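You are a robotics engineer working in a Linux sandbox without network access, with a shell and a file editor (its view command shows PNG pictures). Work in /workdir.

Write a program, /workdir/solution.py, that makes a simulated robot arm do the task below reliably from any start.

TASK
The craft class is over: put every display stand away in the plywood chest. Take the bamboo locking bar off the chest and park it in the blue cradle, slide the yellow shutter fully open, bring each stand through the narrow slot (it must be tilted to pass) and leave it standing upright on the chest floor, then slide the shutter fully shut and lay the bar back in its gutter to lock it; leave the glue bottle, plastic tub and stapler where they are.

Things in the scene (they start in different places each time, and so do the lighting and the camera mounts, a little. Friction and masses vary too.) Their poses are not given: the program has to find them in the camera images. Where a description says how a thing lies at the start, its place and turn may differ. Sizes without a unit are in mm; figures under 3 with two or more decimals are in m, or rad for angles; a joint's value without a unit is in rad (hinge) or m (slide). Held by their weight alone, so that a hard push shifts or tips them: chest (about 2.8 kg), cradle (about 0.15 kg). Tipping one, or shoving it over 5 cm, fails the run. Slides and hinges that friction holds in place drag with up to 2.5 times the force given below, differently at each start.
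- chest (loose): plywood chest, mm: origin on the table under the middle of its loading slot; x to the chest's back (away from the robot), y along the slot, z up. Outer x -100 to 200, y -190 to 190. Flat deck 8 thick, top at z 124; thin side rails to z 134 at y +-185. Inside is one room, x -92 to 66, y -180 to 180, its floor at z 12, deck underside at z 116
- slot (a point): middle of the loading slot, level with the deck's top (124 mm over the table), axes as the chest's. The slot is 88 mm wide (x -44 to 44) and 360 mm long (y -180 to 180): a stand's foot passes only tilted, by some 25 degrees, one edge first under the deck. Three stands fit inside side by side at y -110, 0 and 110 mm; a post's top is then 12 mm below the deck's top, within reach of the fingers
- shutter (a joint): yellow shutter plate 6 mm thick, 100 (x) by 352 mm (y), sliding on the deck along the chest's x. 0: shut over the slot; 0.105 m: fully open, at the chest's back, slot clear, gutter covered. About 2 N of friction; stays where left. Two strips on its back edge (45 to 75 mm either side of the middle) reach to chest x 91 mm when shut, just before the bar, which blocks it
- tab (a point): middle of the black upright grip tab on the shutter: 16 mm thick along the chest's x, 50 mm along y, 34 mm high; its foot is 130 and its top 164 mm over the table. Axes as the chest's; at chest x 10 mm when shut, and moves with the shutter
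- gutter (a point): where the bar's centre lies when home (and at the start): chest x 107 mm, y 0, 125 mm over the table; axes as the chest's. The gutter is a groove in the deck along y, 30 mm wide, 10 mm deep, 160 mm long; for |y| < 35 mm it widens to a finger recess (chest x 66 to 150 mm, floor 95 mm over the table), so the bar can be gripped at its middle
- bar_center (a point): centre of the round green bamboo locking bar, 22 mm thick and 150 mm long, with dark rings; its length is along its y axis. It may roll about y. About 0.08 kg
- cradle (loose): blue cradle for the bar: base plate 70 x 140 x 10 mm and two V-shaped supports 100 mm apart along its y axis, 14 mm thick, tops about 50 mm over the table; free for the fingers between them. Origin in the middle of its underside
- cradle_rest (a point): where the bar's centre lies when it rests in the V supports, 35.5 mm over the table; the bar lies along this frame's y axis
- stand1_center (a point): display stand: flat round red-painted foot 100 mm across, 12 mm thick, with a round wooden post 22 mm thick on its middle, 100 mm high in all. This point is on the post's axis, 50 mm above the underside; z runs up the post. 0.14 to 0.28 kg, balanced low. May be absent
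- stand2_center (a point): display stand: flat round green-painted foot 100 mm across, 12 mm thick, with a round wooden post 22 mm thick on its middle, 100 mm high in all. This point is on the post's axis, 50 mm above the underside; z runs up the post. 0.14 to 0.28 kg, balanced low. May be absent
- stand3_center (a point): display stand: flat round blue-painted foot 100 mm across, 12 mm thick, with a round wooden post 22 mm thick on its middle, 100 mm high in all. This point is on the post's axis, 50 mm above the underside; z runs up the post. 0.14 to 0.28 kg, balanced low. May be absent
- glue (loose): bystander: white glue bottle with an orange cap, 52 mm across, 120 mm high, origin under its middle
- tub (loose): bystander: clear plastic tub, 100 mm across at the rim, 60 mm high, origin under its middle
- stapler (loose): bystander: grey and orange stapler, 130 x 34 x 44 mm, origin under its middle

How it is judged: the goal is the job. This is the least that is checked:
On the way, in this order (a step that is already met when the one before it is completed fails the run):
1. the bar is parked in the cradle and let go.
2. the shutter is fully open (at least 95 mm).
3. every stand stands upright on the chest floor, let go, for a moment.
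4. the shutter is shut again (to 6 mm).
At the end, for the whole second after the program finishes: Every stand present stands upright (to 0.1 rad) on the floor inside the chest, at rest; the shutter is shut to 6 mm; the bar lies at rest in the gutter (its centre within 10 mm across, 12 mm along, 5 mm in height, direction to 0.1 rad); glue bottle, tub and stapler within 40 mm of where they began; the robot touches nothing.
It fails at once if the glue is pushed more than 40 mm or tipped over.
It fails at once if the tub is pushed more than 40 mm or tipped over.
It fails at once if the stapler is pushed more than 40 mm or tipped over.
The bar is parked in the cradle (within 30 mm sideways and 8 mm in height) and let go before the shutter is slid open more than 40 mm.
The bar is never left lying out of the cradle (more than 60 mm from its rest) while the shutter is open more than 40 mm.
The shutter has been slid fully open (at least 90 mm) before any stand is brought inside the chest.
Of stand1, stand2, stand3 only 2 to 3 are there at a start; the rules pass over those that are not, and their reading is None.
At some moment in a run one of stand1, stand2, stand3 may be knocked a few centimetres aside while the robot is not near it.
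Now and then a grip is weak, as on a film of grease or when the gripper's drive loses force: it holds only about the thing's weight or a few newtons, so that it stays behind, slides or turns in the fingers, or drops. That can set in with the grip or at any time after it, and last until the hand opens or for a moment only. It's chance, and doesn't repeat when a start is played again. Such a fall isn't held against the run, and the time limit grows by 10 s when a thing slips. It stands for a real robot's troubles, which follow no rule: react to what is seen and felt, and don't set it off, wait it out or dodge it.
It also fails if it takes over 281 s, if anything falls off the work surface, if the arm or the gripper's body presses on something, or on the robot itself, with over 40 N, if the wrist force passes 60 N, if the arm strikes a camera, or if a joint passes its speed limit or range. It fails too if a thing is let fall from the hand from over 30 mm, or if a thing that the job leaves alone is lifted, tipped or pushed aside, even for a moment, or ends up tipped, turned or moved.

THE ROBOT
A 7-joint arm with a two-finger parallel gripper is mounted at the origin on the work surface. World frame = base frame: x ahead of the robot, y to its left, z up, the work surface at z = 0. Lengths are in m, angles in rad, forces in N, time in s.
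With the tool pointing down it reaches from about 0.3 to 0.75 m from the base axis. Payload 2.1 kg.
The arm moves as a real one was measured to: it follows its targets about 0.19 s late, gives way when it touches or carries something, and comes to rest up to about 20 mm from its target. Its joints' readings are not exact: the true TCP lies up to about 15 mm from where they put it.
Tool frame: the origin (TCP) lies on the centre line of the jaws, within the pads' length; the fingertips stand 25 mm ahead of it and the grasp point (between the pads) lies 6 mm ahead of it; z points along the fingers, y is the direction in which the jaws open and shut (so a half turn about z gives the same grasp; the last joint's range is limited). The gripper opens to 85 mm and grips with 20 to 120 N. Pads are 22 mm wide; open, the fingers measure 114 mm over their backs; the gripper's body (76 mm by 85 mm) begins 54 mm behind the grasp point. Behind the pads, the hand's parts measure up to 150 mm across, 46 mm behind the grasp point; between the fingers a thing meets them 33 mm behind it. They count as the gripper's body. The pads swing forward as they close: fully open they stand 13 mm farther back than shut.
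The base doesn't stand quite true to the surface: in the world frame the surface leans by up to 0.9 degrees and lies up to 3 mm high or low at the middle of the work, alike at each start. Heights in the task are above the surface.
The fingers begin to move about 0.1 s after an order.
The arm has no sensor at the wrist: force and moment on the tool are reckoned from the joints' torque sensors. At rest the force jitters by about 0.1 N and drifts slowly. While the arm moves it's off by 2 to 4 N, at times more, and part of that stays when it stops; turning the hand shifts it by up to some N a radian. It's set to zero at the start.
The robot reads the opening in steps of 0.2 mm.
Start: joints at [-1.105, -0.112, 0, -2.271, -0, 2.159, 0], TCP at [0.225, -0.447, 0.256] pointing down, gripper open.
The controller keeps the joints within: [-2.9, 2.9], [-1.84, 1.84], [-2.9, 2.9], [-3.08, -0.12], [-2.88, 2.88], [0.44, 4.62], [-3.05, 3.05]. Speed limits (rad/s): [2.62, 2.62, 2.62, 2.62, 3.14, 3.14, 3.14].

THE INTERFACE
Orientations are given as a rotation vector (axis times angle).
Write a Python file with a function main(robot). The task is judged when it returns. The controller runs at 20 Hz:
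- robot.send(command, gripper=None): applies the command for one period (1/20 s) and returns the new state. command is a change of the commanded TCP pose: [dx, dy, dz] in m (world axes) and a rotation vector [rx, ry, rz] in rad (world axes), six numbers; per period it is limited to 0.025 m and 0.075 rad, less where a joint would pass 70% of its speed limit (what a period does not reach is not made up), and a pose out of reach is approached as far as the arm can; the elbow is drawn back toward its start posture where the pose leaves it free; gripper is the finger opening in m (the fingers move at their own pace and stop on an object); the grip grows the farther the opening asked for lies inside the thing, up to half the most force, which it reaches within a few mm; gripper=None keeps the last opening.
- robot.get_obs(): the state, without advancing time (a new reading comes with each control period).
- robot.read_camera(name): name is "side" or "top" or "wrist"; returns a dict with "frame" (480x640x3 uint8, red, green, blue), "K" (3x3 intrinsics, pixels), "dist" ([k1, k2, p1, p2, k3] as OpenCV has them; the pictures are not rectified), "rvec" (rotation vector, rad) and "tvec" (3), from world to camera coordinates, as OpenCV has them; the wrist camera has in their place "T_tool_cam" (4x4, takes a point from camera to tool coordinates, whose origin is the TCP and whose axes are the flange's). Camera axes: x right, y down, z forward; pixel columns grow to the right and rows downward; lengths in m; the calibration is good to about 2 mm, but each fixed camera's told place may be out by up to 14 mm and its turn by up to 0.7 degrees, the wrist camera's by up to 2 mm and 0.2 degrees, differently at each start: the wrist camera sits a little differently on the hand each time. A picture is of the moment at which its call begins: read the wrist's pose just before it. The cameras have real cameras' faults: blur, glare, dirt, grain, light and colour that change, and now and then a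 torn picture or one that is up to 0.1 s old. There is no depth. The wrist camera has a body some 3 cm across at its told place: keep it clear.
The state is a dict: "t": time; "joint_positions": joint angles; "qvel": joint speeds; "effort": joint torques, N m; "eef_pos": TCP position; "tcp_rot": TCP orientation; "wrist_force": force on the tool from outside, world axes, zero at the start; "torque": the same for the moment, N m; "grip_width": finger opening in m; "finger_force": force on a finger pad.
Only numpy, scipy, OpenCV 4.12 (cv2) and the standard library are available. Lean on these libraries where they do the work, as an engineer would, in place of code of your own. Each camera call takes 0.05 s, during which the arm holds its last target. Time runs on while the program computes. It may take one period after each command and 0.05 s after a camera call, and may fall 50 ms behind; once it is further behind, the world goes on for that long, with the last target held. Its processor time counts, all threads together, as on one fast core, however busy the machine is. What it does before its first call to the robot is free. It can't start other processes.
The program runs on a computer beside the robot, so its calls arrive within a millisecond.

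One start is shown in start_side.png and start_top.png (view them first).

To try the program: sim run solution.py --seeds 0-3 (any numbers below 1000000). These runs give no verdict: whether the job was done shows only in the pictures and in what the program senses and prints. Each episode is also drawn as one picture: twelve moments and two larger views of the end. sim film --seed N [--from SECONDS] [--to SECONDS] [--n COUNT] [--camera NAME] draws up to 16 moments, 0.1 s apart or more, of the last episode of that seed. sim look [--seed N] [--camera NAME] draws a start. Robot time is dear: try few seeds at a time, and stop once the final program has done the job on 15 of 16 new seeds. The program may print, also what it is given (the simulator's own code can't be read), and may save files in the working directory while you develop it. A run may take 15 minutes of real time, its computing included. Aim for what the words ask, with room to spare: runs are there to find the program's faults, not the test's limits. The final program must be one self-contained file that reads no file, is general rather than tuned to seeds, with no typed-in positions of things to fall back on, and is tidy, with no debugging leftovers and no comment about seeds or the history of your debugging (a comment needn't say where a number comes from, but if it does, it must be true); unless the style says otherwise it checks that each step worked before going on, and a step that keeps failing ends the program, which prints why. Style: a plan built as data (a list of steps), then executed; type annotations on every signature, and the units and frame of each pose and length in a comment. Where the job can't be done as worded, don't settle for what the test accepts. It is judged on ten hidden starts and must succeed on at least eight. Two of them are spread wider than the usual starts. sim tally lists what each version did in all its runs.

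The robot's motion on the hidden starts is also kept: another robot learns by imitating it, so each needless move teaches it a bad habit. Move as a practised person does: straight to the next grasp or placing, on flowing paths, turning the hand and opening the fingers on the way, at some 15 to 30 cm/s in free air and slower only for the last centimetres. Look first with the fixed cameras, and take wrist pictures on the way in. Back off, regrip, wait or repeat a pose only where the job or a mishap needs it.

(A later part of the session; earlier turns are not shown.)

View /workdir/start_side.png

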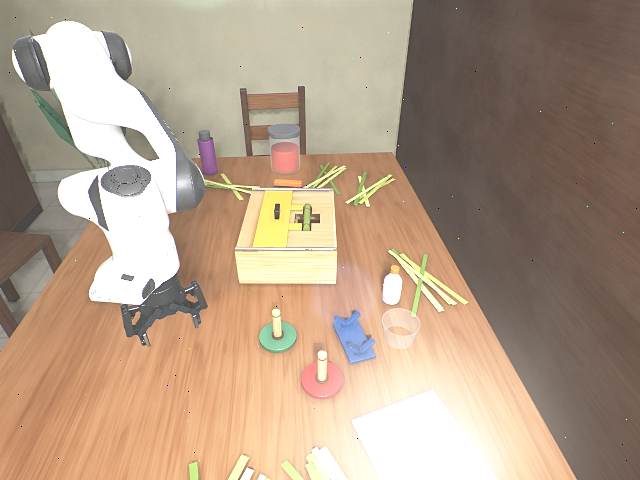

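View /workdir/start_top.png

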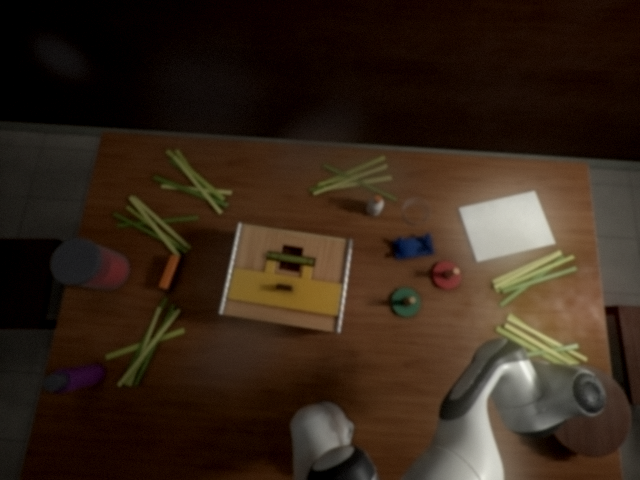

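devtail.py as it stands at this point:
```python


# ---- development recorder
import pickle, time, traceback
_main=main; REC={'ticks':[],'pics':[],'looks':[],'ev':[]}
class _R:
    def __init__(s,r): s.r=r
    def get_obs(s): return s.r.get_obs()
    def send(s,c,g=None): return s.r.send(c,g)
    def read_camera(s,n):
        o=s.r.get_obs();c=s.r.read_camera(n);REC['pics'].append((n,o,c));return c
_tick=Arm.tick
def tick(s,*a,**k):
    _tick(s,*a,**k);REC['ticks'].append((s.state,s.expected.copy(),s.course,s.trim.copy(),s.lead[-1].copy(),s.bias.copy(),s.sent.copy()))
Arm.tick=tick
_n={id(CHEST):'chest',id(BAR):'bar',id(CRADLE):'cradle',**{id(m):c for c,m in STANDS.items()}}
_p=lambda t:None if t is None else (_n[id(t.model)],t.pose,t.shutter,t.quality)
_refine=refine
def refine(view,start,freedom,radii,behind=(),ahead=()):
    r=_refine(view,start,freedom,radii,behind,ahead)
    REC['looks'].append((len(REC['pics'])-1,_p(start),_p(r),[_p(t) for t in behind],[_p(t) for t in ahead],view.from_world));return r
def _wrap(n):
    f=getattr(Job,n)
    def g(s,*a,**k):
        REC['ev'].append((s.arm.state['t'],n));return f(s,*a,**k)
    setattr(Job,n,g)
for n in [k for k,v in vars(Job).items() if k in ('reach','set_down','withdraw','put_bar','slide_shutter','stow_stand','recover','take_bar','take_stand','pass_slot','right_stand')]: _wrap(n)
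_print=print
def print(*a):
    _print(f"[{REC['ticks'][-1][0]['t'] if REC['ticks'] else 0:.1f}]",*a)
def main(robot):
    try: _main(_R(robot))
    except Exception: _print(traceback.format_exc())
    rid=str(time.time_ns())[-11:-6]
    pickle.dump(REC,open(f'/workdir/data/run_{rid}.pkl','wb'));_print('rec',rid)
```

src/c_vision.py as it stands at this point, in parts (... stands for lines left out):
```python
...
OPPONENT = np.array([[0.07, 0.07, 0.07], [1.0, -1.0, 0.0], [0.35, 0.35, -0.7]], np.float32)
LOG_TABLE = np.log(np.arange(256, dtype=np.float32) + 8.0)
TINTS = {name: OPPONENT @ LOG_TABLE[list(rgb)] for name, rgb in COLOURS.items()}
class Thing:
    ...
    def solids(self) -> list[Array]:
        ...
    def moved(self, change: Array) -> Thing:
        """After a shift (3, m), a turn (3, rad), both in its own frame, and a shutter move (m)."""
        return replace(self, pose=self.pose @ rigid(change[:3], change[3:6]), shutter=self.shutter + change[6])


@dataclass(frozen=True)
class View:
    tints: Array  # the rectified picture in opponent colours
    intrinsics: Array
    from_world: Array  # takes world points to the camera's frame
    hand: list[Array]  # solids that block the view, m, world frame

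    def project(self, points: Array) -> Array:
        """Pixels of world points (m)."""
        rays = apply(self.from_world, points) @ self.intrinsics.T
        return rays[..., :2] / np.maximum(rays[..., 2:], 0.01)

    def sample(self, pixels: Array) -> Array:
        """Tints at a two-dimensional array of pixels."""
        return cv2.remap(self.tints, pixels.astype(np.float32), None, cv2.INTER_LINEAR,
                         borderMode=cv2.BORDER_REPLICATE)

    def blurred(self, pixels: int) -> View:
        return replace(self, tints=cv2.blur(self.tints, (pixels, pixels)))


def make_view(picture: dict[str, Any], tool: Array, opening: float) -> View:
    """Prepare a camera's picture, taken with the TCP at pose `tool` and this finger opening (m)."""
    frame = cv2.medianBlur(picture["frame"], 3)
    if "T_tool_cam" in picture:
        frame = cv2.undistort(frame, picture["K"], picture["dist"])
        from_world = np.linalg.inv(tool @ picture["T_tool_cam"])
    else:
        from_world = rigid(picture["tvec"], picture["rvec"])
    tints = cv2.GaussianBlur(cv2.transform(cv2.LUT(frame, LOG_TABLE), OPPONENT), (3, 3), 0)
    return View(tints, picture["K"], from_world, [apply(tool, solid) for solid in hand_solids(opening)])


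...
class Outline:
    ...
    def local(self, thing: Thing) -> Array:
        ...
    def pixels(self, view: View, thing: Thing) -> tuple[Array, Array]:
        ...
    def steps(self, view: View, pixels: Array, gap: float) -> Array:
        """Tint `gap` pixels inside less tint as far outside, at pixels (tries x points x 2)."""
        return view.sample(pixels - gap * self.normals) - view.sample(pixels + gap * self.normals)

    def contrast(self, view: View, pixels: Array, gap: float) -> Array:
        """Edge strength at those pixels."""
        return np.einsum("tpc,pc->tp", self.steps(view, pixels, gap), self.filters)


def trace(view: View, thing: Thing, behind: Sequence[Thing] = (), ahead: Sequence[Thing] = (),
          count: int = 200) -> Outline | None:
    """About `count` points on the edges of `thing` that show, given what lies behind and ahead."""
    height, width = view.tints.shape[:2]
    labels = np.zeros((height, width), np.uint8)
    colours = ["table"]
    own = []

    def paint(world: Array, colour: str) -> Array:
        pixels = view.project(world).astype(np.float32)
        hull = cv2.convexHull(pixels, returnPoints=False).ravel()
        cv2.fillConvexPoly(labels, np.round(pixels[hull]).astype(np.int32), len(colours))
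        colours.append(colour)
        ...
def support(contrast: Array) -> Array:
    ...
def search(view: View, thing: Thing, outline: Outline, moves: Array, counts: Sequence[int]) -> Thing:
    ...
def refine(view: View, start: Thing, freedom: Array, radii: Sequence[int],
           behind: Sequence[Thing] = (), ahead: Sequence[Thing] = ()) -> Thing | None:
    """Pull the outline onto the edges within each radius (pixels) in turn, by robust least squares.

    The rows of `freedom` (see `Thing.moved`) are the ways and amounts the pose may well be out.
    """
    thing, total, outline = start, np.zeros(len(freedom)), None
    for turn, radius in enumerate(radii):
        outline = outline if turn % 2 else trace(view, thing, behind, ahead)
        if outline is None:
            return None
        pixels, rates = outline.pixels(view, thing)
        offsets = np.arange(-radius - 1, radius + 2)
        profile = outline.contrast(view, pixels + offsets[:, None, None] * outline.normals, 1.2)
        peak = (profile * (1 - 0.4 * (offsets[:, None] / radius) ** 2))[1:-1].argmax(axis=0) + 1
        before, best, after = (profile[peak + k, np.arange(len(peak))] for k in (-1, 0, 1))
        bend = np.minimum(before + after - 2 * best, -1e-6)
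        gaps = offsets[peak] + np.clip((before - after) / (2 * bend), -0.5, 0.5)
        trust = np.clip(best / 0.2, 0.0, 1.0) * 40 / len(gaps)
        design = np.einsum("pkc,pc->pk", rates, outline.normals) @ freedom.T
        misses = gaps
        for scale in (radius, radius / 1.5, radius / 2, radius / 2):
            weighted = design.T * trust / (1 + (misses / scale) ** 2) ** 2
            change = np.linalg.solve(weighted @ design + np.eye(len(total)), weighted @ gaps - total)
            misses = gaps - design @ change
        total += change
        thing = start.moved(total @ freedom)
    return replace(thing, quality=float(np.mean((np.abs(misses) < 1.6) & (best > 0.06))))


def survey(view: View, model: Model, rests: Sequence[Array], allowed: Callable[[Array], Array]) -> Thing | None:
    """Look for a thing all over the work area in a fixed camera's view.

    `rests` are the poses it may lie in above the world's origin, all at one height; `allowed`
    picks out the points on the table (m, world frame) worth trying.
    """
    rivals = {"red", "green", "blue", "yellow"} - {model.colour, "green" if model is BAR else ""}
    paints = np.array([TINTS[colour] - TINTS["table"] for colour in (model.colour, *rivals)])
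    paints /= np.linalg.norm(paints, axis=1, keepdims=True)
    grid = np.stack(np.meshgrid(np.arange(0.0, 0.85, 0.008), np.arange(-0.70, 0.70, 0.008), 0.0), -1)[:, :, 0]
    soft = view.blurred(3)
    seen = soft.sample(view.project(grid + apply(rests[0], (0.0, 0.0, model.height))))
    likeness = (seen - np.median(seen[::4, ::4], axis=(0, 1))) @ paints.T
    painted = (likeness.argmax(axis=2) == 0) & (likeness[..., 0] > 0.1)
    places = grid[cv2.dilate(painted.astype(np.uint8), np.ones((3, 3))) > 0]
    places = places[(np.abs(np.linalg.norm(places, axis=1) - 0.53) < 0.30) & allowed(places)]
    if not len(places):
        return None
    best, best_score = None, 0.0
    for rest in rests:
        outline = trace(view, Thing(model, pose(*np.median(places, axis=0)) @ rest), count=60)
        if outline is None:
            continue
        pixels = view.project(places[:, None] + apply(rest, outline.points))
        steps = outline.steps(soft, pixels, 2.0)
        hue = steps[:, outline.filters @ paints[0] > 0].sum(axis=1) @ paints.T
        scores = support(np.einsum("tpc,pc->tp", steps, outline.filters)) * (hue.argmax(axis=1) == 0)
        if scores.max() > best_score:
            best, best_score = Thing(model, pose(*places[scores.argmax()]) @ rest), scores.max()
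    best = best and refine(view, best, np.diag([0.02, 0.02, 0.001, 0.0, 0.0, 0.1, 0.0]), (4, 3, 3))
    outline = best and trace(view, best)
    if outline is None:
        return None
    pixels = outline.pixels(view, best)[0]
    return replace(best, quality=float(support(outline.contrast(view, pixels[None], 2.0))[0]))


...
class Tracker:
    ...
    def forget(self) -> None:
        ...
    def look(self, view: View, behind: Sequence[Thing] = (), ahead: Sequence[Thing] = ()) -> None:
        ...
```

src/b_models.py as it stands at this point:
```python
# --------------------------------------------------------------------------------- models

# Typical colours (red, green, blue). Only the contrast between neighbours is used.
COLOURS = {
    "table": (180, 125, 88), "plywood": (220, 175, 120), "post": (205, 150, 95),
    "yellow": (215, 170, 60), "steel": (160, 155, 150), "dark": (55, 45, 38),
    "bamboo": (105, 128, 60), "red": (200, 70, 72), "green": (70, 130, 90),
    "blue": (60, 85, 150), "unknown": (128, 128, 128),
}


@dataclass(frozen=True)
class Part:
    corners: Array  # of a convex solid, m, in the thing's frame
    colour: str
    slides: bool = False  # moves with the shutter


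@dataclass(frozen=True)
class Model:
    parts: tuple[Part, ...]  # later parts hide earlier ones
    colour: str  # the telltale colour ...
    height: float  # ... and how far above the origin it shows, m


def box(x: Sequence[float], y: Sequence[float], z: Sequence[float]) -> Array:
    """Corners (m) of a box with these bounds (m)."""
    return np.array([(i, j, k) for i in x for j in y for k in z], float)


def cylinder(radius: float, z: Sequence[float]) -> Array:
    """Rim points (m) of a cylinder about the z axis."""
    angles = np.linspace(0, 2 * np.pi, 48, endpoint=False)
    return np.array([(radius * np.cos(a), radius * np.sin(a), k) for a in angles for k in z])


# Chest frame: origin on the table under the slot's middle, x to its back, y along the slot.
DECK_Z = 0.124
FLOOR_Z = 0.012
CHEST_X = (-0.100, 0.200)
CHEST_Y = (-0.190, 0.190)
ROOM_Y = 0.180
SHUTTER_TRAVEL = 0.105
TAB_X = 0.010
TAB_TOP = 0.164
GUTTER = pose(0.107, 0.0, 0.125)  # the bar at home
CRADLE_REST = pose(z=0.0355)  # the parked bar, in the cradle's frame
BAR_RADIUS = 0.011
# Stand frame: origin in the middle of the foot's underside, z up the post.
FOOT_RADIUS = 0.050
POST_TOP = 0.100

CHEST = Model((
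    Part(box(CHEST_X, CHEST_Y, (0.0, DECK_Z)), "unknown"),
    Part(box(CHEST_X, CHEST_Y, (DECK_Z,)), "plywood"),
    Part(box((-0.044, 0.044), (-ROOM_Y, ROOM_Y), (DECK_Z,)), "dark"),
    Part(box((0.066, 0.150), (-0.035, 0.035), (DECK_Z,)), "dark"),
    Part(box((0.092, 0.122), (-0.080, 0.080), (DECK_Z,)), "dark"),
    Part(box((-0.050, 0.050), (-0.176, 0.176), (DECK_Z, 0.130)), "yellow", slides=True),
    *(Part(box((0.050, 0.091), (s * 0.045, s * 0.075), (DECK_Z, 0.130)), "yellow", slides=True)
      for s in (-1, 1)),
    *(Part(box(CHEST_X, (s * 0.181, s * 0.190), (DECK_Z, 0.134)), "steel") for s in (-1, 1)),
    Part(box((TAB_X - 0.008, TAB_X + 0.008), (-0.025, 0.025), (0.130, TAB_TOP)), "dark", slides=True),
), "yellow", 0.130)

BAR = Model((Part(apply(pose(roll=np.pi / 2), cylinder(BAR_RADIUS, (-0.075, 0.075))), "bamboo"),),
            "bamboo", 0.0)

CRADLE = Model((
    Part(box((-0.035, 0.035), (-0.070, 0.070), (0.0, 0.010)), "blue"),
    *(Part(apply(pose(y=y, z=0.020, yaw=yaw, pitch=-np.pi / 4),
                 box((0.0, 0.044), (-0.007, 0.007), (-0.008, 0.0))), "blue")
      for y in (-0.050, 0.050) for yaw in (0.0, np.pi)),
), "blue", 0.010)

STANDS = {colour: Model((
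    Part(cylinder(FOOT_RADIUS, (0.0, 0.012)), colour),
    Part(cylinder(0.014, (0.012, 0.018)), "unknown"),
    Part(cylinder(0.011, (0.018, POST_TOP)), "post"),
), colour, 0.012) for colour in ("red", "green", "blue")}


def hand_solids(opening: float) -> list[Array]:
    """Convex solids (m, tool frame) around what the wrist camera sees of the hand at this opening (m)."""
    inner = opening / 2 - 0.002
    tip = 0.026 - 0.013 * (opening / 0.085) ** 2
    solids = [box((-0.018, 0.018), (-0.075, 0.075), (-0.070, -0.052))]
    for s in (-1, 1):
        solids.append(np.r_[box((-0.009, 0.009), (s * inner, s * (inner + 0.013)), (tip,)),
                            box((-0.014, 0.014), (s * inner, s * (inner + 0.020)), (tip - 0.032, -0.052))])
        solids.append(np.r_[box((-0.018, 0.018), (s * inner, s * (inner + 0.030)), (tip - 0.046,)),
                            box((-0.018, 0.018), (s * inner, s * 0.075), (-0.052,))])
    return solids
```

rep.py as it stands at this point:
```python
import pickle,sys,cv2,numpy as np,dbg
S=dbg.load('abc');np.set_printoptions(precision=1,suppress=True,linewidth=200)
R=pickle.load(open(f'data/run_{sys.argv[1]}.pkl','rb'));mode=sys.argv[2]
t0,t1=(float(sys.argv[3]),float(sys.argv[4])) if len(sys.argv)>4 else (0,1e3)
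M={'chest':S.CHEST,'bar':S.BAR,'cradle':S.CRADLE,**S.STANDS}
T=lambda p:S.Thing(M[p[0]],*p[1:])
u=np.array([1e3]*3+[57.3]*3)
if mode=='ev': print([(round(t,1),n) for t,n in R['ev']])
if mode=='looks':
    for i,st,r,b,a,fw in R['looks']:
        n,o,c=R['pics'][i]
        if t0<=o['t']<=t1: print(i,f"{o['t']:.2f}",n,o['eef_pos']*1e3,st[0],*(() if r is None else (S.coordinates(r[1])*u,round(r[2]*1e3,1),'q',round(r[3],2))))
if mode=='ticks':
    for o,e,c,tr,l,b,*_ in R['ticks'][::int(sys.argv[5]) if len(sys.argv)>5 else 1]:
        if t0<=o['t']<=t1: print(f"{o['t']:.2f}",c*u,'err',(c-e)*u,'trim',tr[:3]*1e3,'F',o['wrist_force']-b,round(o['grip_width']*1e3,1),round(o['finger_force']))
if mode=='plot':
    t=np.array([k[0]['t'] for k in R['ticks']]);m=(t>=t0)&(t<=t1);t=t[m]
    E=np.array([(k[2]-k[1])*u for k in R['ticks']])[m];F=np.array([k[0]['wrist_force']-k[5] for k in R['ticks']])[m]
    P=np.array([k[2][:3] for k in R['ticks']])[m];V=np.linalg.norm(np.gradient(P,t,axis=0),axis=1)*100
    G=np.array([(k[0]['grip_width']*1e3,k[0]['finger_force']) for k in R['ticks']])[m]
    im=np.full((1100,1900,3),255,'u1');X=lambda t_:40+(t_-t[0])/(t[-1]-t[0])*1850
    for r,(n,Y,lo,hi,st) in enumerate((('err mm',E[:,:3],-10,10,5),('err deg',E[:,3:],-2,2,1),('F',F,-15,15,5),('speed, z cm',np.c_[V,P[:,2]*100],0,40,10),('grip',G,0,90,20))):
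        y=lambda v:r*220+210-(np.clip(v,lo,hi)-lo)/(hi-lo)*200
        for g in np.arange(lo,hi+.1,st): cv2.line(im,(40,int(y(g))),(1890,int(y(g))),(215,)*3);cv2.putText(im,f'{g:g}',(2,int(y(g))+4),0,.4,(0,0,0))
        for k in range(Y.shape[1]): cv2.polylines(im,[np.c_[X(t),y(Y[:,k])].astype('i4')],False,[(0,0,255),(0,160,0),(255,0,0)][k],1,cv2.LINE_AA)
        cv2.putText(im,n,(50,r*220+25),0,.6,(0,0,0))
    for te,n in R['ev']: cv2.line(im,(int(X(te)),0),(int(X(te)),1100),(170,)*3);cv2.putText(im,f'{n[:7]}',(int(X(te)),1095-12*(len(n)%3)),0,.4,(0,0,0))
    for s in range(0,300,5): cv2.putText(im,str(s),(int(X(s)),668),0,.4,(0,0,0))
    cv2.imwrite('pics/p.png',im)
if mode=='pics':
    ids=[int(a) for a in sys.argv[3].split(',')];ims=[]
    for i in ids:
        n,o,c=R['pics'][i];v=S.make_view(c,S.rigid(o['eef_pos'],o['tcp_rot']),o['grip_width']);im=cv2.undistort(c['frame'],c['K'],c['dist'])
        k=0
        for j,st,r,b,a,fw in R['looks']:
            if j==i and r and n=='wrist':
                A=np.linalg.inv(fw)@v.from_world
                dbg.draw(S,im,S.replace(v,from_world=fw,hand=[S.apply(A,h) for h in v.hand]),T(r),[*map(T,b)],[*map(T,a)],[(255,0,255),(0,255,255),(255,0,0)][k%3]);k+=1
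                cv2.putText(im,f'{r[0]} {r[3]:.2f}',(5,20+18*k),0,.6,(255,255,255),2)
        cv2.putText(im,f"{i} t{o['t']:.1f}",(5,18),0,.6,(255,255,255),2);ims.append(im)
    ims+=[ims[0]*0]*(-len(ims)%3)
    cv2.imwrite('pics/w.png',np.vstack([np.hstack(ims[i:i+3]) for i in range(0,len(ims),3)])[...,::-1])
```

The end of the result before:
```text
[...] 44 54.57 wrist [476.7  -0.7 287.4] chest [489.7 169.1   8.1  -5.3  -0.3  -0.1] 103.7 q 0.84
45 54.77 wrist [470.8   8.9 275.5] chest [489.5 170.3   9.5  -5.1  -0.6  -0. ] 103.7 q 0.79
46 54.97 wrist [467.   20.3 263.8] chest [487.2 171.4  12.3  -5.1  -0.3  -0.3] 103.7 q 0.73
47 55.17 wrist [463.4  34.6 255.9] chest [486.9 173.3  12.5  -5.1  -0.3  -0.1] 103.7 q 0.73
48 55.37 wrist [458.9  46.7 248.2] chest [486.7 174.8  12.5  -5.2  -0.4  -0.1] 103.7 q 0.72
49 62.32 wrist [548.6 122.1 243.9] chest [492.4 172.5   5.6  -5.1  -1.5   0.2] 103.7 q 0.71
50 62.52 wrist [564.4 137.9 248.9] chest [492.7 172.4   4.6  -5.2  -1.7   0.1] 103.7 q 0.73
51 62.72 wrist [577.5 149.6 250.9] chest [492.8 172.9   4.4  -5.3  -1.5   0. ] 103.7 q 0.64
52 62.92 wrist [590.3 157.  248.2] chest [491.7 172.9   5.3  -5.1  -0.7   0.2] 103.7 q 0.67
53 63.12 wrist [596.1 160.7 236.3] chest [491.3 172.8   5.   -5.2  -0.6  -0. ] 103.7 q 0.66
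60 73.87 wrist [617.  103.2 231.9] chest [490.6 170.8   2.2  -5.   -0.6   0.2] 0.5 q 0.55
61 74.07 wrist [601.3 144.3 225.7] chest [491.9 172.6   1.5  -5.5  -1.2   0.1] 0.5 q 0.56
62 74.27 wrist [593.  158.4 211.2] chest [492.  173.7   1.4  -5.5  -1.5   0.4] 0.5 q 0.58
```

```bash
cd /workdir; cat > zz.py <<'E'
import pickle,sys,cv2,numpy as np,dbg
S=dbg.load('abc')
M={'chest':S.CHEST,'bar':S.BAR,'cradle':S.CRADLE,**S.STANDS};T=lambda p:S.Thing(M[p[0]],*p[1:])
ims=[]
for a in sys.argv[1:]:
    rid,i=a.split(':');i=int(i);R=pickle.load(open(f'data/run_{rid}.pkl','rb'))
    n,o,c=R['pics'][i];v=S.make_view(c,S.rigid(o['eef_pos'],o['tcp_rot']),o['grip_width']);im=cv2.undistort(c['frame'],c['K'],c['dist'])
    im=cv2.resize(im,None,fx=3,fy=3,interpolation=cv2.INTER_CUBIC)
    for j,st,r,b,a,fw in R['looks']:
        if j==i and r:
            A=np.linalg.inv(fw)@v.from_world
            dbg.draw(S,im,S.replace(v,from_world=fw,hand=[S.apply(A,h) for h in v.hand]),T(r),[*map(T,b)],[*map(T,a)],(255,0,255),3)
    ims.append(im)
for k,im in enumerate(ims): cv2.imwrite(f'pics/z{k}.png',im[...,::-1])
E
python3 zz.py 18297:24 18297:16
```

View /workdir/pics/z0.png

View /workdir/pics/z1.png

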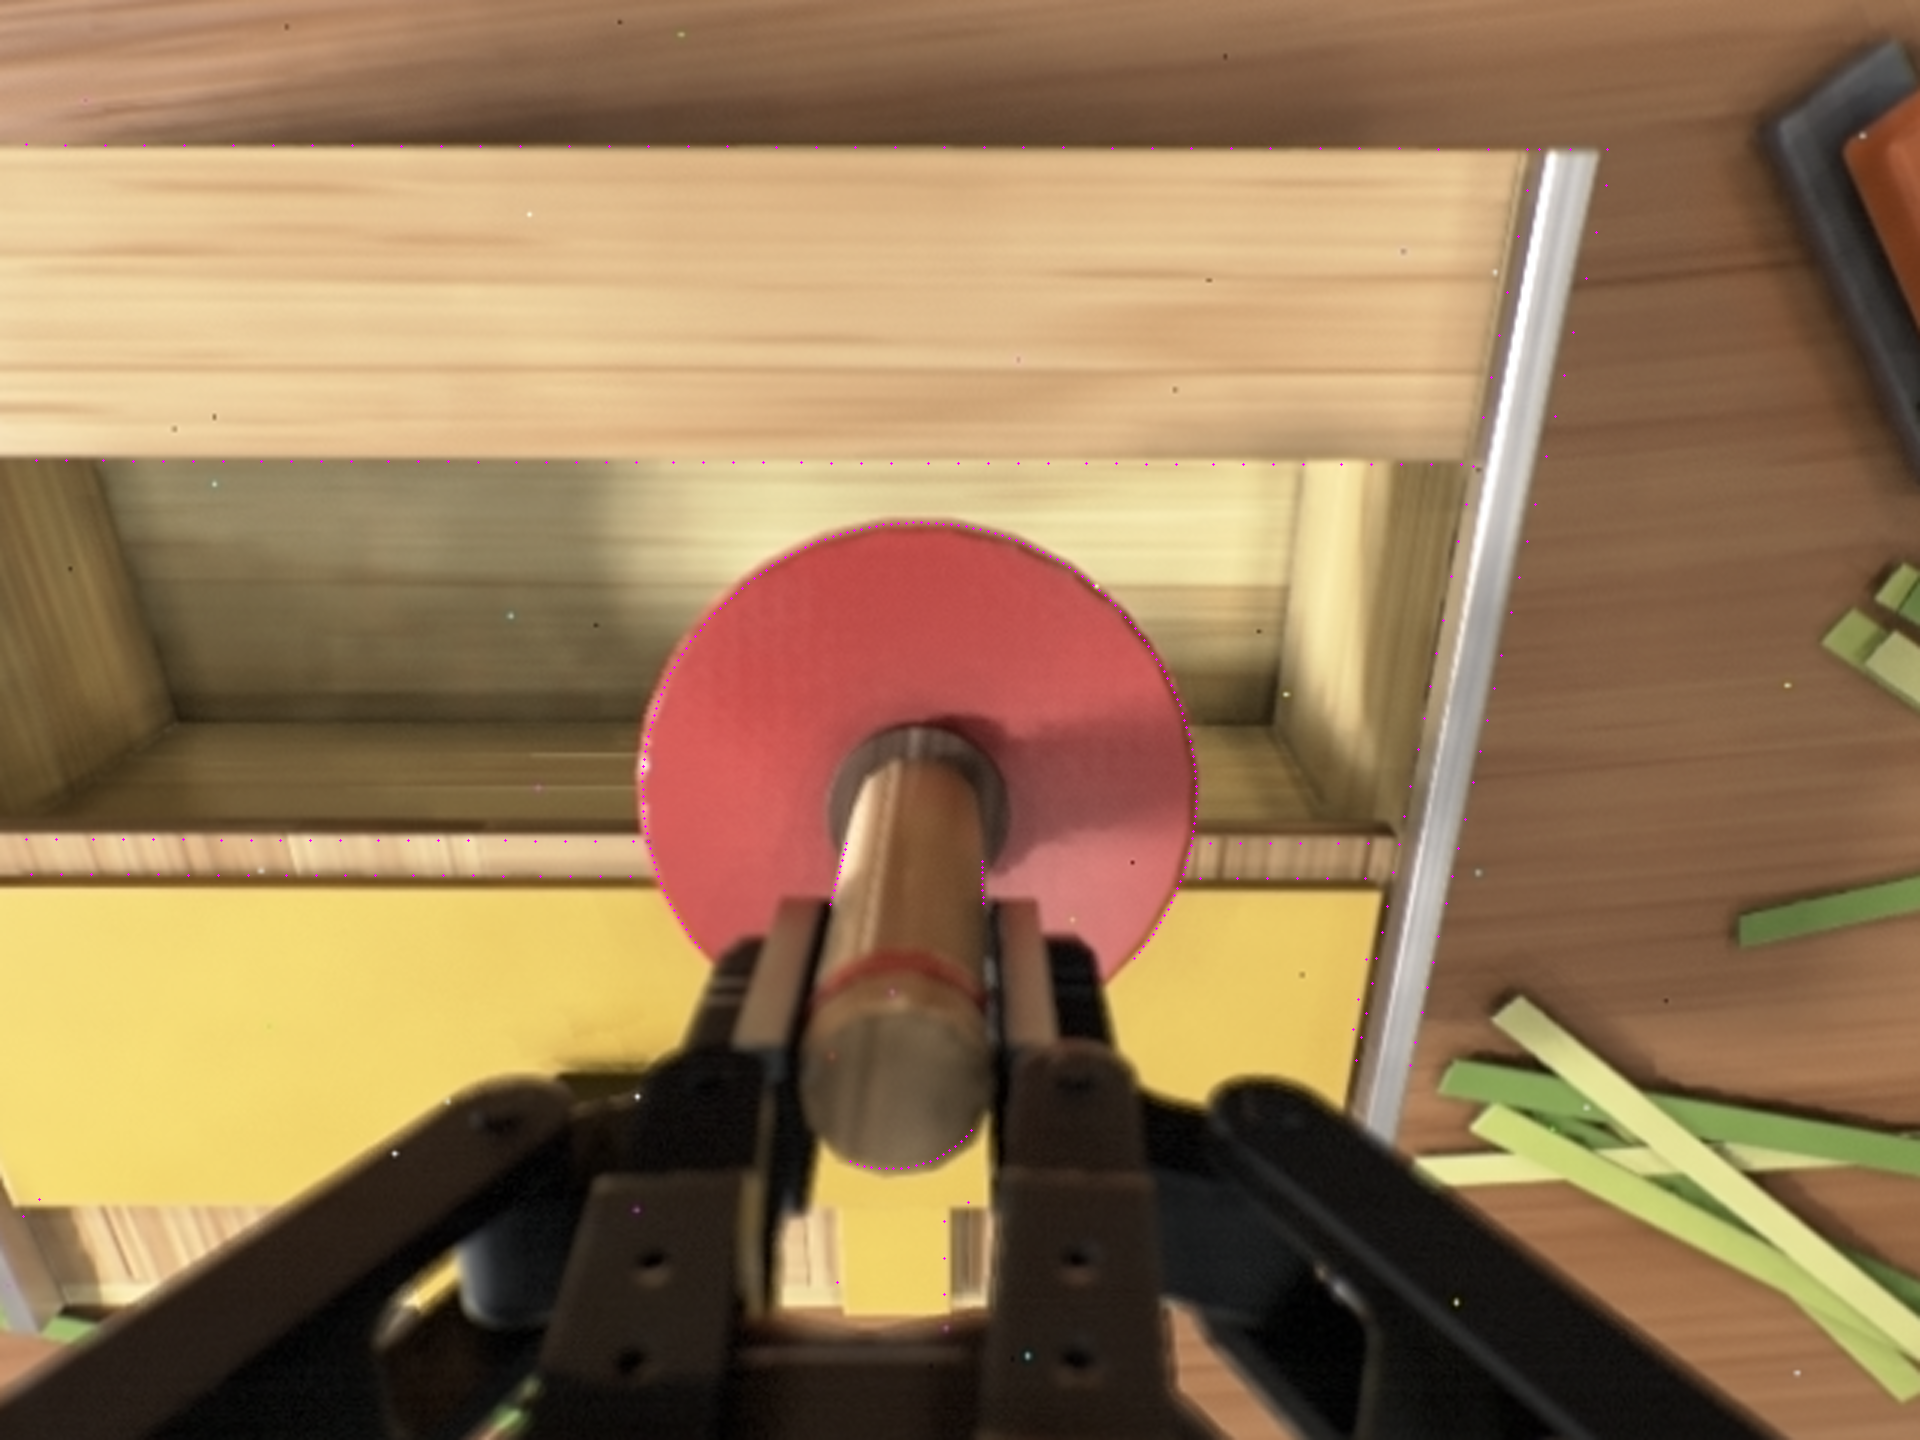

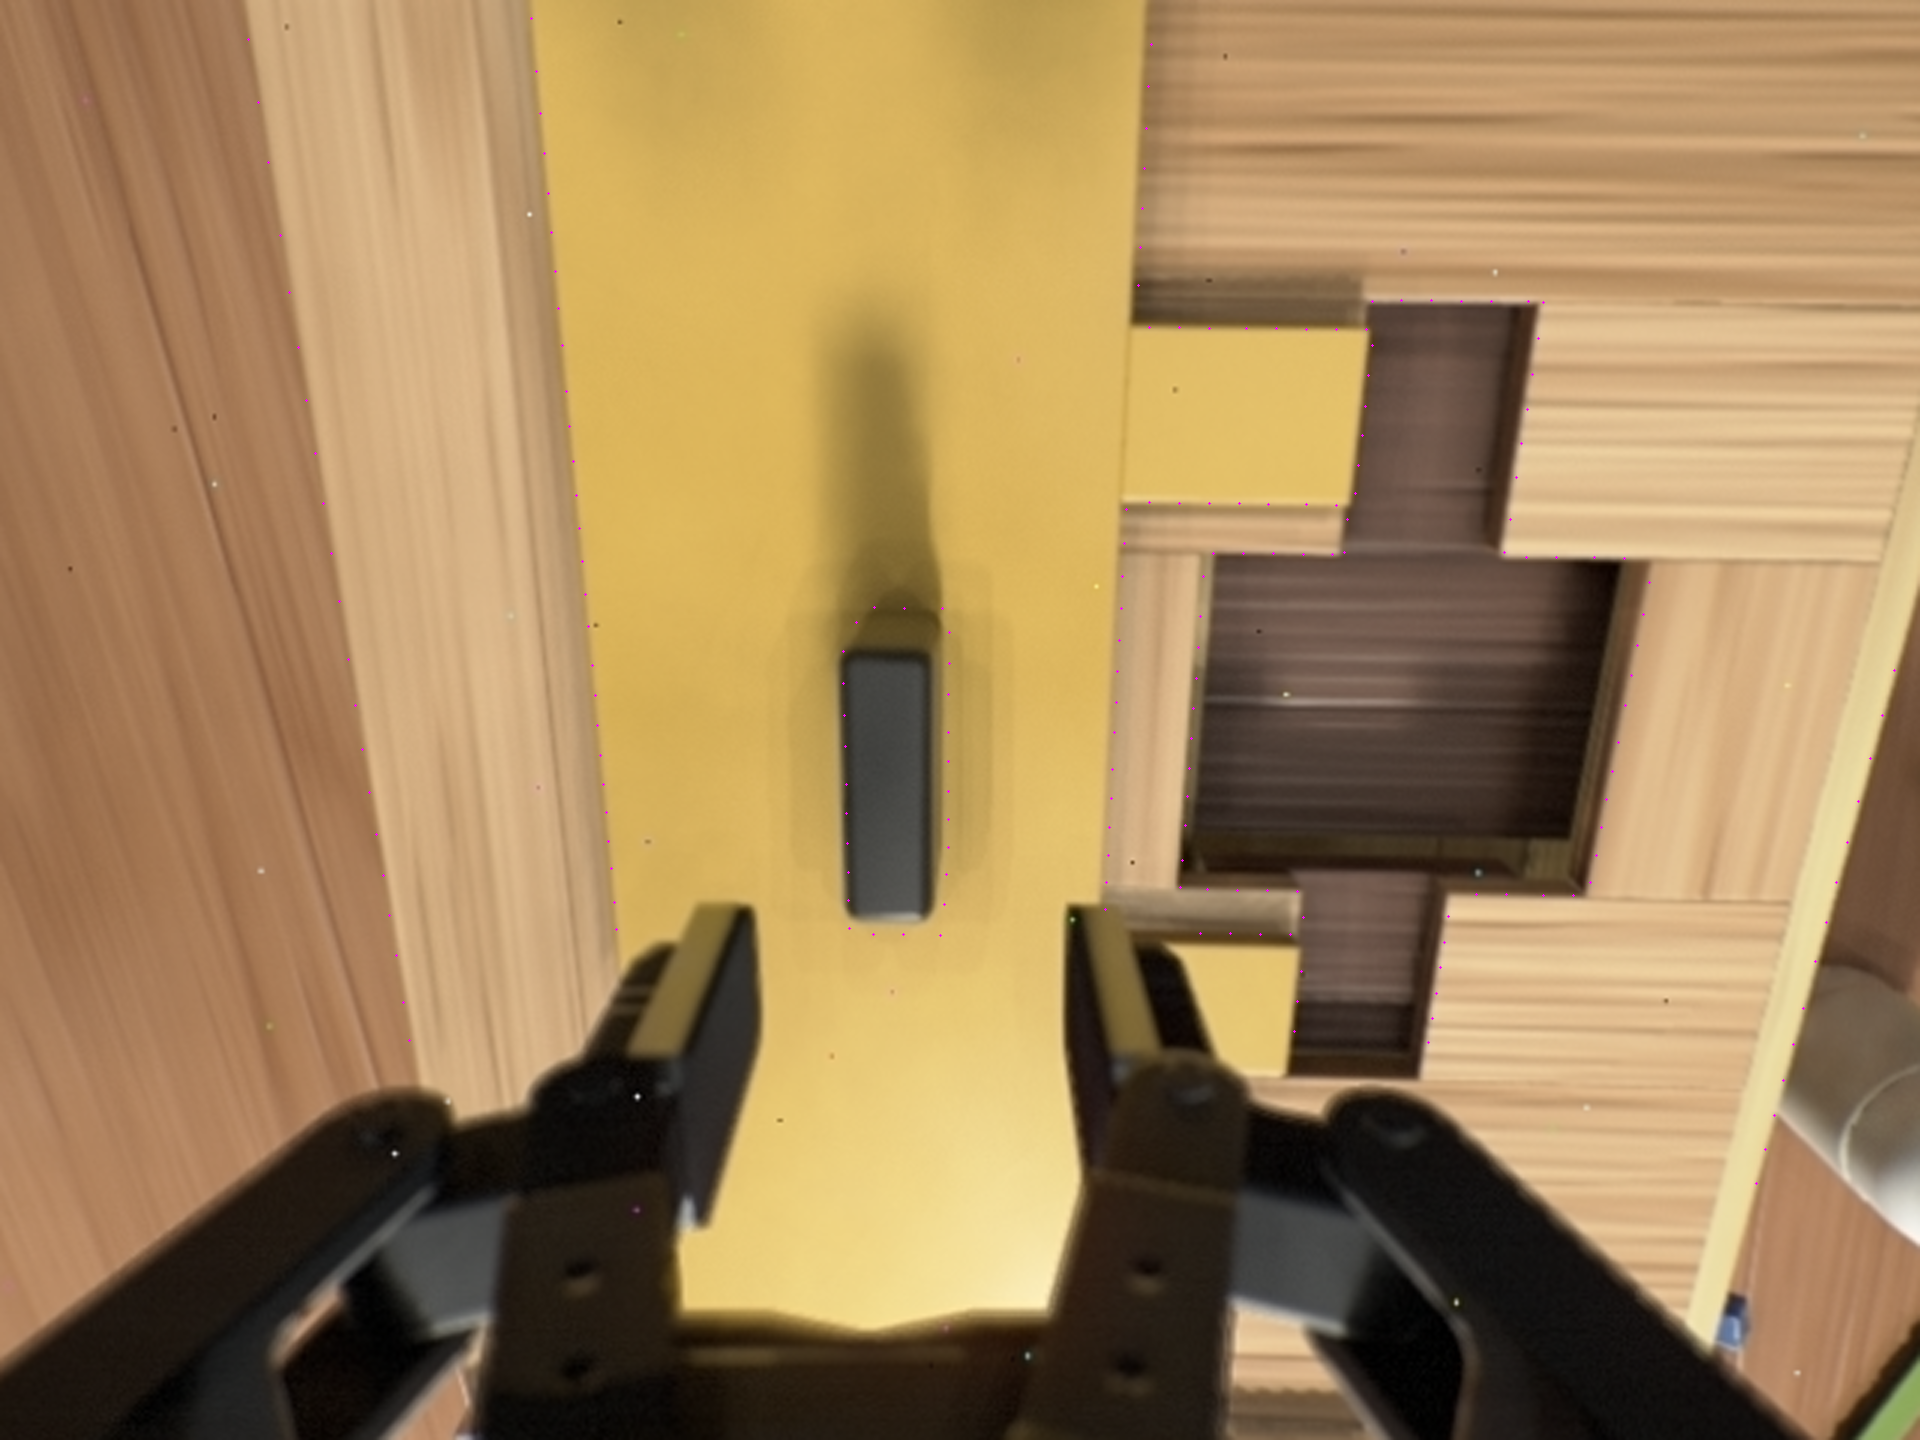

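```bash
cd /workdir; python3 - <<'E'
s=open('src/c_vision.py').read()
s=s.replace('''    tints: Array  # the rectified picture in opponent colours
''','''    colours: Array  # the rectified picture
    tints: Array  # the same in opponent colours
''')
s=s.replace('''    def sample(self, pixels: Array) -> Array:
        """Tints at a two-dimensional array of pixels."""
        return cv2.remap(self.tints, pixels.astype(np.float32), None, cv2.INTER_LINEAR,
                         borderMode=cv2.BORDER_REPLICATE)

''','')
s=s.replace('''@dataclass(frozen=True)
class Thing:''','''def sample(image: Array, pixels: Array) -> Array:
    """The image's values at a two-dimensional array of pixels."""
    return cv2.remap(image, pixels.astype(np.float32), None, cv2.INTER_LINEAR, borderMode=cv2.BORDER_REPLICATE)


@dataclass(frozen=True)
class Thing:''')
s=s.replace("View(tints,","View(frame, tints,")
s=s.replace("view.sample(","sample(view.tints, ").replace("soft.sample(","sample(soft.tints, ")
s=s.replace('''        return np.einsum("tpc,pc->tp", self.steps(view, pixels, gap), self.filters)
''','''        return np.einsum("tpc,pc->tp", self.steps(view, pixels, gap), self.filters)

    def edges(self, view: View, pixels: Array, radius: int) -> tuple[Array, Array]:
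        """How far outward (pixels) each point's edge lies, within `radius`, and its strength.

        Tint picks the edge; the sharper plain colours then place it.
        """
        offsets = np.arange(-radius, radius + 1)
        profile = self.contrast(view, pixels + offsets[:, None, None] * self.normals, 1.2)
        peak = (profile * (1 - 0.4 * (offsets[:, None] / radius) ** 2)).argmax(axis=0)
        close = offsets[peak] + np.arange(-4, 5)[:, None]
        colours = sample(view.colours, pixels + close[..., None] * self.normals).astype(np.float32)
        slope = np.einsum("tpc,pc->tp", colours[2:] - colours[:-2], colours[-2] - colours[1])
        weights = np.maximum(slope - 0.5 * slope.max(axis=0), 1e-6)
        return np.average(close[1:-1], axis=0, weights=weights), profile[peak, np.arange(len(peak))]
''')
i=s.index("        offsets = np.arange(-radius - 1");j=s.index("        trust = ")
s=s[:i]+"        gaps, strength = outline.edges(view, pixels, radius)\n"+s[j:]
s=s.replace("np.clip(best / 0.2","np.clip(strength / 0.2").replace("(best > 0.06)","(strength > 0.06)")
open('src/c_vision.py','w').write(s)
s=open('src/b_models.py').read()
s=s.replace('''"blue": (60, 85, 150), "unknown"''','''"blue": (60, 85, 150), "inside": (135, 120, 85), "ochre": (130, 100, 35), "unknown"''')
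i=s.index("CHEST = Model");j=s.index("BAR = Model")
s=s[:i]+'''SHUTTER_PLATES = (((-0.050, 0.050), (-0.176, 0.176)), ((0.050, 0.091), (0.045, 0.075)),
                  ((0.050, 0.091), (-0.075, -0.045)))

CHEST = Model((
    Part(box(CHEST_X, CHEST_Y, (0.0, DECK_Z)), "unknown"),
    Part(box(CHEST_X, CHEST_Y, (DECK_Z,)), "plywood"),
    Part(box((-0.044, 0.044), (-ROOM_Y, ROOM_Y), (DECK_Z,)), "inside"),
    Part(box((0.066, 0.150), (-0.035, 0.035), (DECK_Z,)), "dark"),
    Part(box((0.092, 0.122), (-0.080, 0.080), (DECK_Z,)), "dark"),
    *(Part(box(x, y, (DECK_Z, 0.130)), "ochre", slides=True) for x, y in SHUTTER_PLATES),
    *(Part(box(x, y, (0.130,)), "yellow", slides=True) for x, y in SHUTTER_PLATES),
    *(Part(box(CHEST_X, (s * 0.181, s * 0.189), (DECK_Z, 0.134)), "steel") for s in (-1, 1)),
    Part(box((TAB_X - 0.008, TAB_X + 0.008), (-0.025, 0.025), (0.130, TAB_TOP)), "unknown", slides=True),
), "yellow", 0.130)

'''+s[j:]
open('src/b_models.py','w').write(s)
E
cat > refit.py <<'E'
import pickle,sys,cv2,numpy as np,dbg,collections
S=dbg.load('abc');np.set_printoptions(precision=1,suppress=True,linewidth=200)
M={'chest':S.CHEST,'bar':S.BAR,'cradle':S.CRADLE,**S.STANDS};T=lambda p:S.Thing(M[p[0]],*p[1:])
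u=np.array([1e3]*3+[57.3]*3);acc=collections.defaultdict(list)
for rid in sys.argv[1:]:
  R=pickle.load(open(f'data/run_{rid}.pkl','rb'));print(rid)
  for i,st,r,b,a,fw in R['looks']:
    n,o,c=R['pics'][i]
    if n!='wrist' or st[0]!='chest' or r is None: continue
    v=S.make_view(c,S.rigid(o['eef_pos'],o['tcp_rot']),o['grip_width']);a=[*map(T,a)]
    th=S.refine(v,T(st),np.diag([.01,.01,.01,.01,.01,.03,.005]),(12,8,5,3),(),a)
    x=S.coordinates(th.pose@S.pose(z=.124))*u
    print(i,f"{o['t']:.1f}",o['eef_pos']*1e3,x,f'{th.shutter*1e3:.1f} q{th.quality:.2f}')
    ol=S.trace(v,th,(),a,600);px,rt=ol.pixels(v,th);g,s=ol.edges(v,px,5)
    k=np.einsum('pkc,pc->pk',rt,ol.normals)
    for p,sl,gg,ss,kk in zip(ol.points,ol.slides,g,s,k):
        ax=int(abs(kk[1])>abs(kk[0]))
        acc[('xy'[ax],round(p[ax]*1e3),round(p[2]*1e3),int(sl),int(np.sign(kk[ax])))].append((gg/kk[ax]*1e3,ss))
for k in sorted(acc):
    A=np.array(acc[k])
    if len(A)>60: print(k,len(A),np.percentile(A[:,0],[20,50,80]),'str',np.percentile(A[:,1],[20,50]).round(2)*100)
E
OMP_NUM_THREADS=1 python3 refit.py 48969 18297 15169
```

```text
48969
2 3.9 [623.7  95.7 252.9] [551.7 143.9 129.8  -5.5  -1.7  -0.1] -0.1 q0.81
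3 4.1 [651.5 131.  246.4] [551.2 144.  129.3  -5.4  -1.9  -0.1] -0.1 q0.94
4 4.3 [663.2 141.4 229.5] [550.7 144.2 129.   -5.4  -2.1  -0. ] -0.2 q0.93
5 4.5 [663.8 136.1 212.9] [550.3 144.4 129.1  -5.3  -2.    0. ] -0.2 q0.93
14 12.2 [569.8  88.1 242.5] [551.1 143.7 131.   -5.1  -1.6  -0.5] -0.3 q0.82
15 12.4 [562.  127.7 244.9] [551.3 144.2 131.6  -5.1  -1.7  -0.4] -0.3 q0.92
16 12.6 [557.9 135.7 237.6] [551.1 144.7 131.8  -5.1  -1.7  -0.5] -0.3 q0.93
21 25.3 [547.  170.3 280.6] [554.4 145.6 133.8  -5.2  -0.7  -0.1] 104.9 q0.83
22 25.5 [554.4 206.8 274.1] [554.6 147.3 133.4  -5.1  -0.5   0.1] 105.2 q0.84
23 25.7 [560.3 226.3 261.9] [554.  148.9 133.8  -5.   -0.6   0.1] 105.2 q0.81
24 25.9 [549.2 238.9 249.3] [553.  150.6 134.2  -4.9  -1.    0.2] 105.1 q0.75
25 26.1 [538.7 252.1 244.9] [551.2 151.6 134.7  -4.6  -1.    0.4] 104.6 q0.77
31 37.5 [540.3  61.1 286.6] [554.  143.8 132.9  -5.2  -0.7  -0.3] 105.0 q0.80
32 37.7 [548.   98.2 282.2] [554.1 145.5 133.7  -5.2  -0.8  -0.1] 104.7 q0.83
33 37.9 [554.1 107.7 260.5] [552.8 143.1 137.4  -4.9  -1.3   0.1] 103.0 q0.66
34 38.1 [542.  122.5 249.1] [552.2 149.2 135.9  -4.9  -1.1  -0. ] 104.8 q0.84
40 50.9 [533.2 -55.  288.7] [552.5 142.2 131.   -5.2  -0.2  -0.4] 105.3 q0.91
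41 51.1 [539.4 -20.1 277.9] [552.6 142.5 131.9  -5.3  -0.2  -0.3] 105.4 q0.90
42 51.3 [534.2 -11.4 265.4] [551.4 144.  134.4  -4.8  -0.5   0.2] 104.9 q0.87
43 51.5 [524.    3.1 257.4] [548.4 147.3 140.9  -5.   -0.4  -0.3] 102.6 q0.86
44 51.7 [514.6  22.8 247.7] [546.3 150.6 142.6  -5.1  -0.5  -0.5] 101.9 q0.84
45 57.8 [601.8  99.3 254.8] [551.2 144.6 130.9  -5.8  -1.8  -0.1] 104.9 q0.93
46 58.0 [618.4 108.4 254.3] [550.9 144.5 130.4  -5.8  -1.9  -0.1] 104.9 q0.92
47 58.2 [631.8 115.9 255.4] [551.  144.6 130.3  -5.8  -1.8  -0.1] 104.6 q0.89
48 58.4 [643.8 123.5 257.9] [550.9 144.4 130.   -5.8  -1.7  -0.1] 104.5 q0.85
49 58.6 [656.4 128.4 254.5] [550.5 144.3 129.5  -5.9  -1.7  -0.1] 104.3 q0.83
50 58.8 [661.  130.3 238. ] [549.9 144.4 129.2  -5.8  -1.9  -0.2] 104.5 q0.91
57 68.4 [646.9  79.1 229.8] [549.3 143.6 129.2  -5.8  -2.   -0.2] 1.8 q0.90
58 68.6 [650.2 121.2 229.4] [549.5 144.5 129.3  -5.9  -2.1  -0.1] 1.8 q0.97
59 68.8 [654.8 127.  218.9] [549.2 144.8 129.3  -5.8  -2.   -0. ] 1.8 q0.96
60 69.0 [655.1 125.9 195.9] [548.8 145.1 129.8  -5.8  -1.9   0.1] 1.9 q0.96
18297
2 4.5 [548.4  99.3 249.5] [491.  170.  127.3  -5.1  -1.9  -0.5] -0.0 q0.88
3 4.7 [567.4 139.  244.5] [491.5 171.7 127.1  -5.3  -1.8  -0.3] -0.2 q0.89
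4 4.9 [578.2 155.3 232.2] [491.3 172.  127.1  -5.2  -1.9  -0.3] -0.2 q0.93
5 5.1 [582.  157.6 214.3] [490.9 172.2 127.   -5.2  -2.   -0.2] -0.1 q0.94
14 13.8 [538.2 112.8 241.8] [491.  171.2 128.3  -5.   -1.8  -0.3] 0.1 q0.90
15 14.0 [515.  149.6 241.8] [491.4 172.4 128.9  -5.1  -1.9  -0.3] -0.1 q0.93
16 14.2 [504.  164.3 232.8] [490.2 174.  127.   -5.2  -1.7  -0.4] -0.1 q0.96
22 26.0 [488.7 194.1 277.9] [493.3 171.6 131.1  -5.1  -0.7  -0.1] 104.7 q0.78
23 26.2 [492.  228.3 268.1] [493.5 173.3 130.4  -5.   -0.5   0. ] 105.4 q0.81
24 26.4 [495.6 246.7 261.7] [493.2 174.2 130.7  -5.   -0.5   0.2] 105.5 q0.83
25 26.6 [492.4 257.8 253.7] [492.5 175.2 131.8  -4.9  -0.9   0.1] 104.9 q0.69
26 26.8 [485.  268.4 248.9] [487.6 174.6 140.5  -5.2   0.   -0.1] 101.9 q0.74
32 41.7 [492.7  81.3 286.9] [492.5 167.9 129.   -5.1  -0.4  -0.1] 105.1 q0.69
33 41.9 [489.5 115.5 279.5] [492.8 170.6 130.8  -5.1  -0.9  -0.1] 104.6 q0.81
34 42.1 [485.9 127.8 270.7] [492.5 171.7 131.1  -5.   -1.   -0.1] 104.8 q0.78
35 42.3 [481.1 135.6 263.6] [492.1 172.8 131.7  -4.9  -1.3  -0.2] 104.8 q0.74
36 42.5 [475.8 149.4 256.3] [489.3 170.2 136.7  -4.9  -1.   -0.2] 103.0 q0.59
37 42.7 [470.8 164.1 247.7] [487.7 170.1 137.7  -4.7  -1.    0. ] 102.5 q0.63
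43 54.4 [490.5 -24.9 287.4] [488.5 167.6 127.8  -5.2  -0.6  -0.2] 105.2 q0.91
44 54.6 [476.7  -0.7 287.4] [488.9 168.4 128.7  -5.2  -0.3  -0.4] 105.3 q0.92
45 54.8 [470.8   8.9 275.5] [488.4 169.4 131.5  -5.1  -1.   -0.2] 104.0 q0.83
46 55.0 [467.   20.3 263.8] [486.5 171.5 136.4  -5.1  -0.6  -0.4] 102.9 q0.87
47 55.2 [463.4  34.6 255.9] [485.9 173.2 136.7  -5.   -0.5  -0.2] 103.0 q0.90
48 55.4 [458.9  46.7 248.2] [485.3 174.9 137.   -5.1  -0.8  -0.4] 102.7 q0.92
49 62.3 [548.6 122.1 243.9] [488.8 171.2 128.4  -5.1  -1.8  -0. ] 104.8 q0.95
50 62.5 [564.4 137.9 248.9] [489.1 171.6 128.   -5.2  -1.8  -0.1] 104.8 q0.92
51 62.7 [577.5 149.6 250.9] [489.1 172.  127.6  -5.3  -1.8  -0.1] 104.8 q0.88
52 62.9 [590.3 157.  248.2] [489.1 171.8 127.7  -5.2  -1.6   0. ] 104.8 q0.84
53 63.1 [596.1 160.7 236.3] [488.8 172.1 127.3  -5.2  -1.7  -0.2] 104.7 q0.82
60 73.9 [617.  103.2 231.9] [488.  170.4 127.3  -5.2  -1.4   0.1] 1.7 q0.89
61 74.1 [601.3 144.3 225.7] [488.3 172.  126.8  -5.3  -1.9   0. ] 1.7 q0.94
62 74.3 [593.  158.4 211.2] [488.1 172.6 127.   -5.2  -2.   -0. ] 1.7 q0.99
15169
2 3.7 [480.  195.2 251.5] [397.9 263.2 127.3   1.7  -1.7  -0.6] -0.0 q0.82
3 3.9 [492.3 234.9 241.9] [397.9 264.8 127.4   1.6  -1.7  -0.3] 0.1 q0.89
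4 4.1 [496.4 249.2 222.5] [397.5 265.2 127.2   1.6  -1.9  -0.2] -0.1 q0.95
('x', -100, 124, 0, -1) 2829 [-0.1  0.   0.2] str [26. 45.]
('x', -50, 124, 1, -1) 2377 [-0.1  0.3  0.5] str [22. 46.]
('x', -50, 130, 1, -1) 5411 [-0.2  0.1  0.3] str [15. 22.]
('x', -44, 124, 0, -1) 5189 [-0.2 -0.   0.2] str [10. 19.]
('x', 44, 124, 0, 1) 3370 [-2.  -0.6 -0. ] str [ 6. 13.]
('x', 50, 124, 1, 1) 1049 [-1.5 -0.2 -0.1] str [25. 33.]
('x', 50, 130, 1, 1) 3131 [-0.4 -0.2  0.2] str [14. 21.]
('x', 66, 124, 0, -1) 864 [-0.1 -0.   0.1] str [14. 20.]
('x', 91, 124, 1, 1) 103 [-1.1 -0.9 -0.4] str [18. 25.]
('x', 91, 130, 1, 1) 884 [0.1 0.3 1. ] str [14. 20.]
('x', 92, 124, 0, -1) 207 [-0.2 -0.1  0.1] str [17. 22.]
('x', 122, 124, 0, 1) 861 [-0.3 -0.2 -0.1] str [22. 29.]
('x', 150, 124, 0, 1) 886 [-0.4 -0.2 -0.1] str [18. 29.]
('x', 200, 124, 0, 1) 2402 [0.1 0.3 0.5] str [44. 62.]
('y', -189, 134, 0, -1) 1308 [-0.6  0.   0.4] str [27. 39.]
('y', -181, 124, 0, 1) 1519 [-3.2 -0.7  0.3] str [ 9. 22.]
('y', -181, 134, 0, 1) 70 [0.  0.3 0.7] str [34. 43.]
('y', -80, 124, 0, -1) 110 [-0.3  0.1  0.6] str [12. 17.]
('y', -75, 130, 1, -1) 248 [-1.  -0.3  0.9] str [11. 14.]
('y', -45, 124, 1, 1) 447 [-2.8 -2.  -0.4] str [17. 25.]
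('y', -45, 130, 1, 1) 461 [-0.3  0.1  0.6] str [35. 44.]
('y', -35, 124, 0, -1) 479 [-0.2  0.2  1. ] str [11. 15.]
('y', 35, 124, 0, 1) 689 [-0.3 -0.1  0. ] str [17. 26.]
('y', 45, 130, 1, -1) 817 [-0.2 -0.1  0.1] str [13. 16.]
('y', 75, 130, 1, 1) 866 [0.2 0.3 0.4] str [18. 21.]
('y', 80, 124, 0, 1) 332 [-0.3 -0.1 -0. ] str [27. 34.]
('y', 176, 130, 1, 1) 110 [0.5 0.9 1.1] str [36. 43.]
('y', 181, 124, 0, -1) 1154 [-0.5  0.8  2.9] str [19. 28.]
('y', 189, 134, 0, 1) 1033 [-0.9 -0.2  0.5] str [38. 43.]
```

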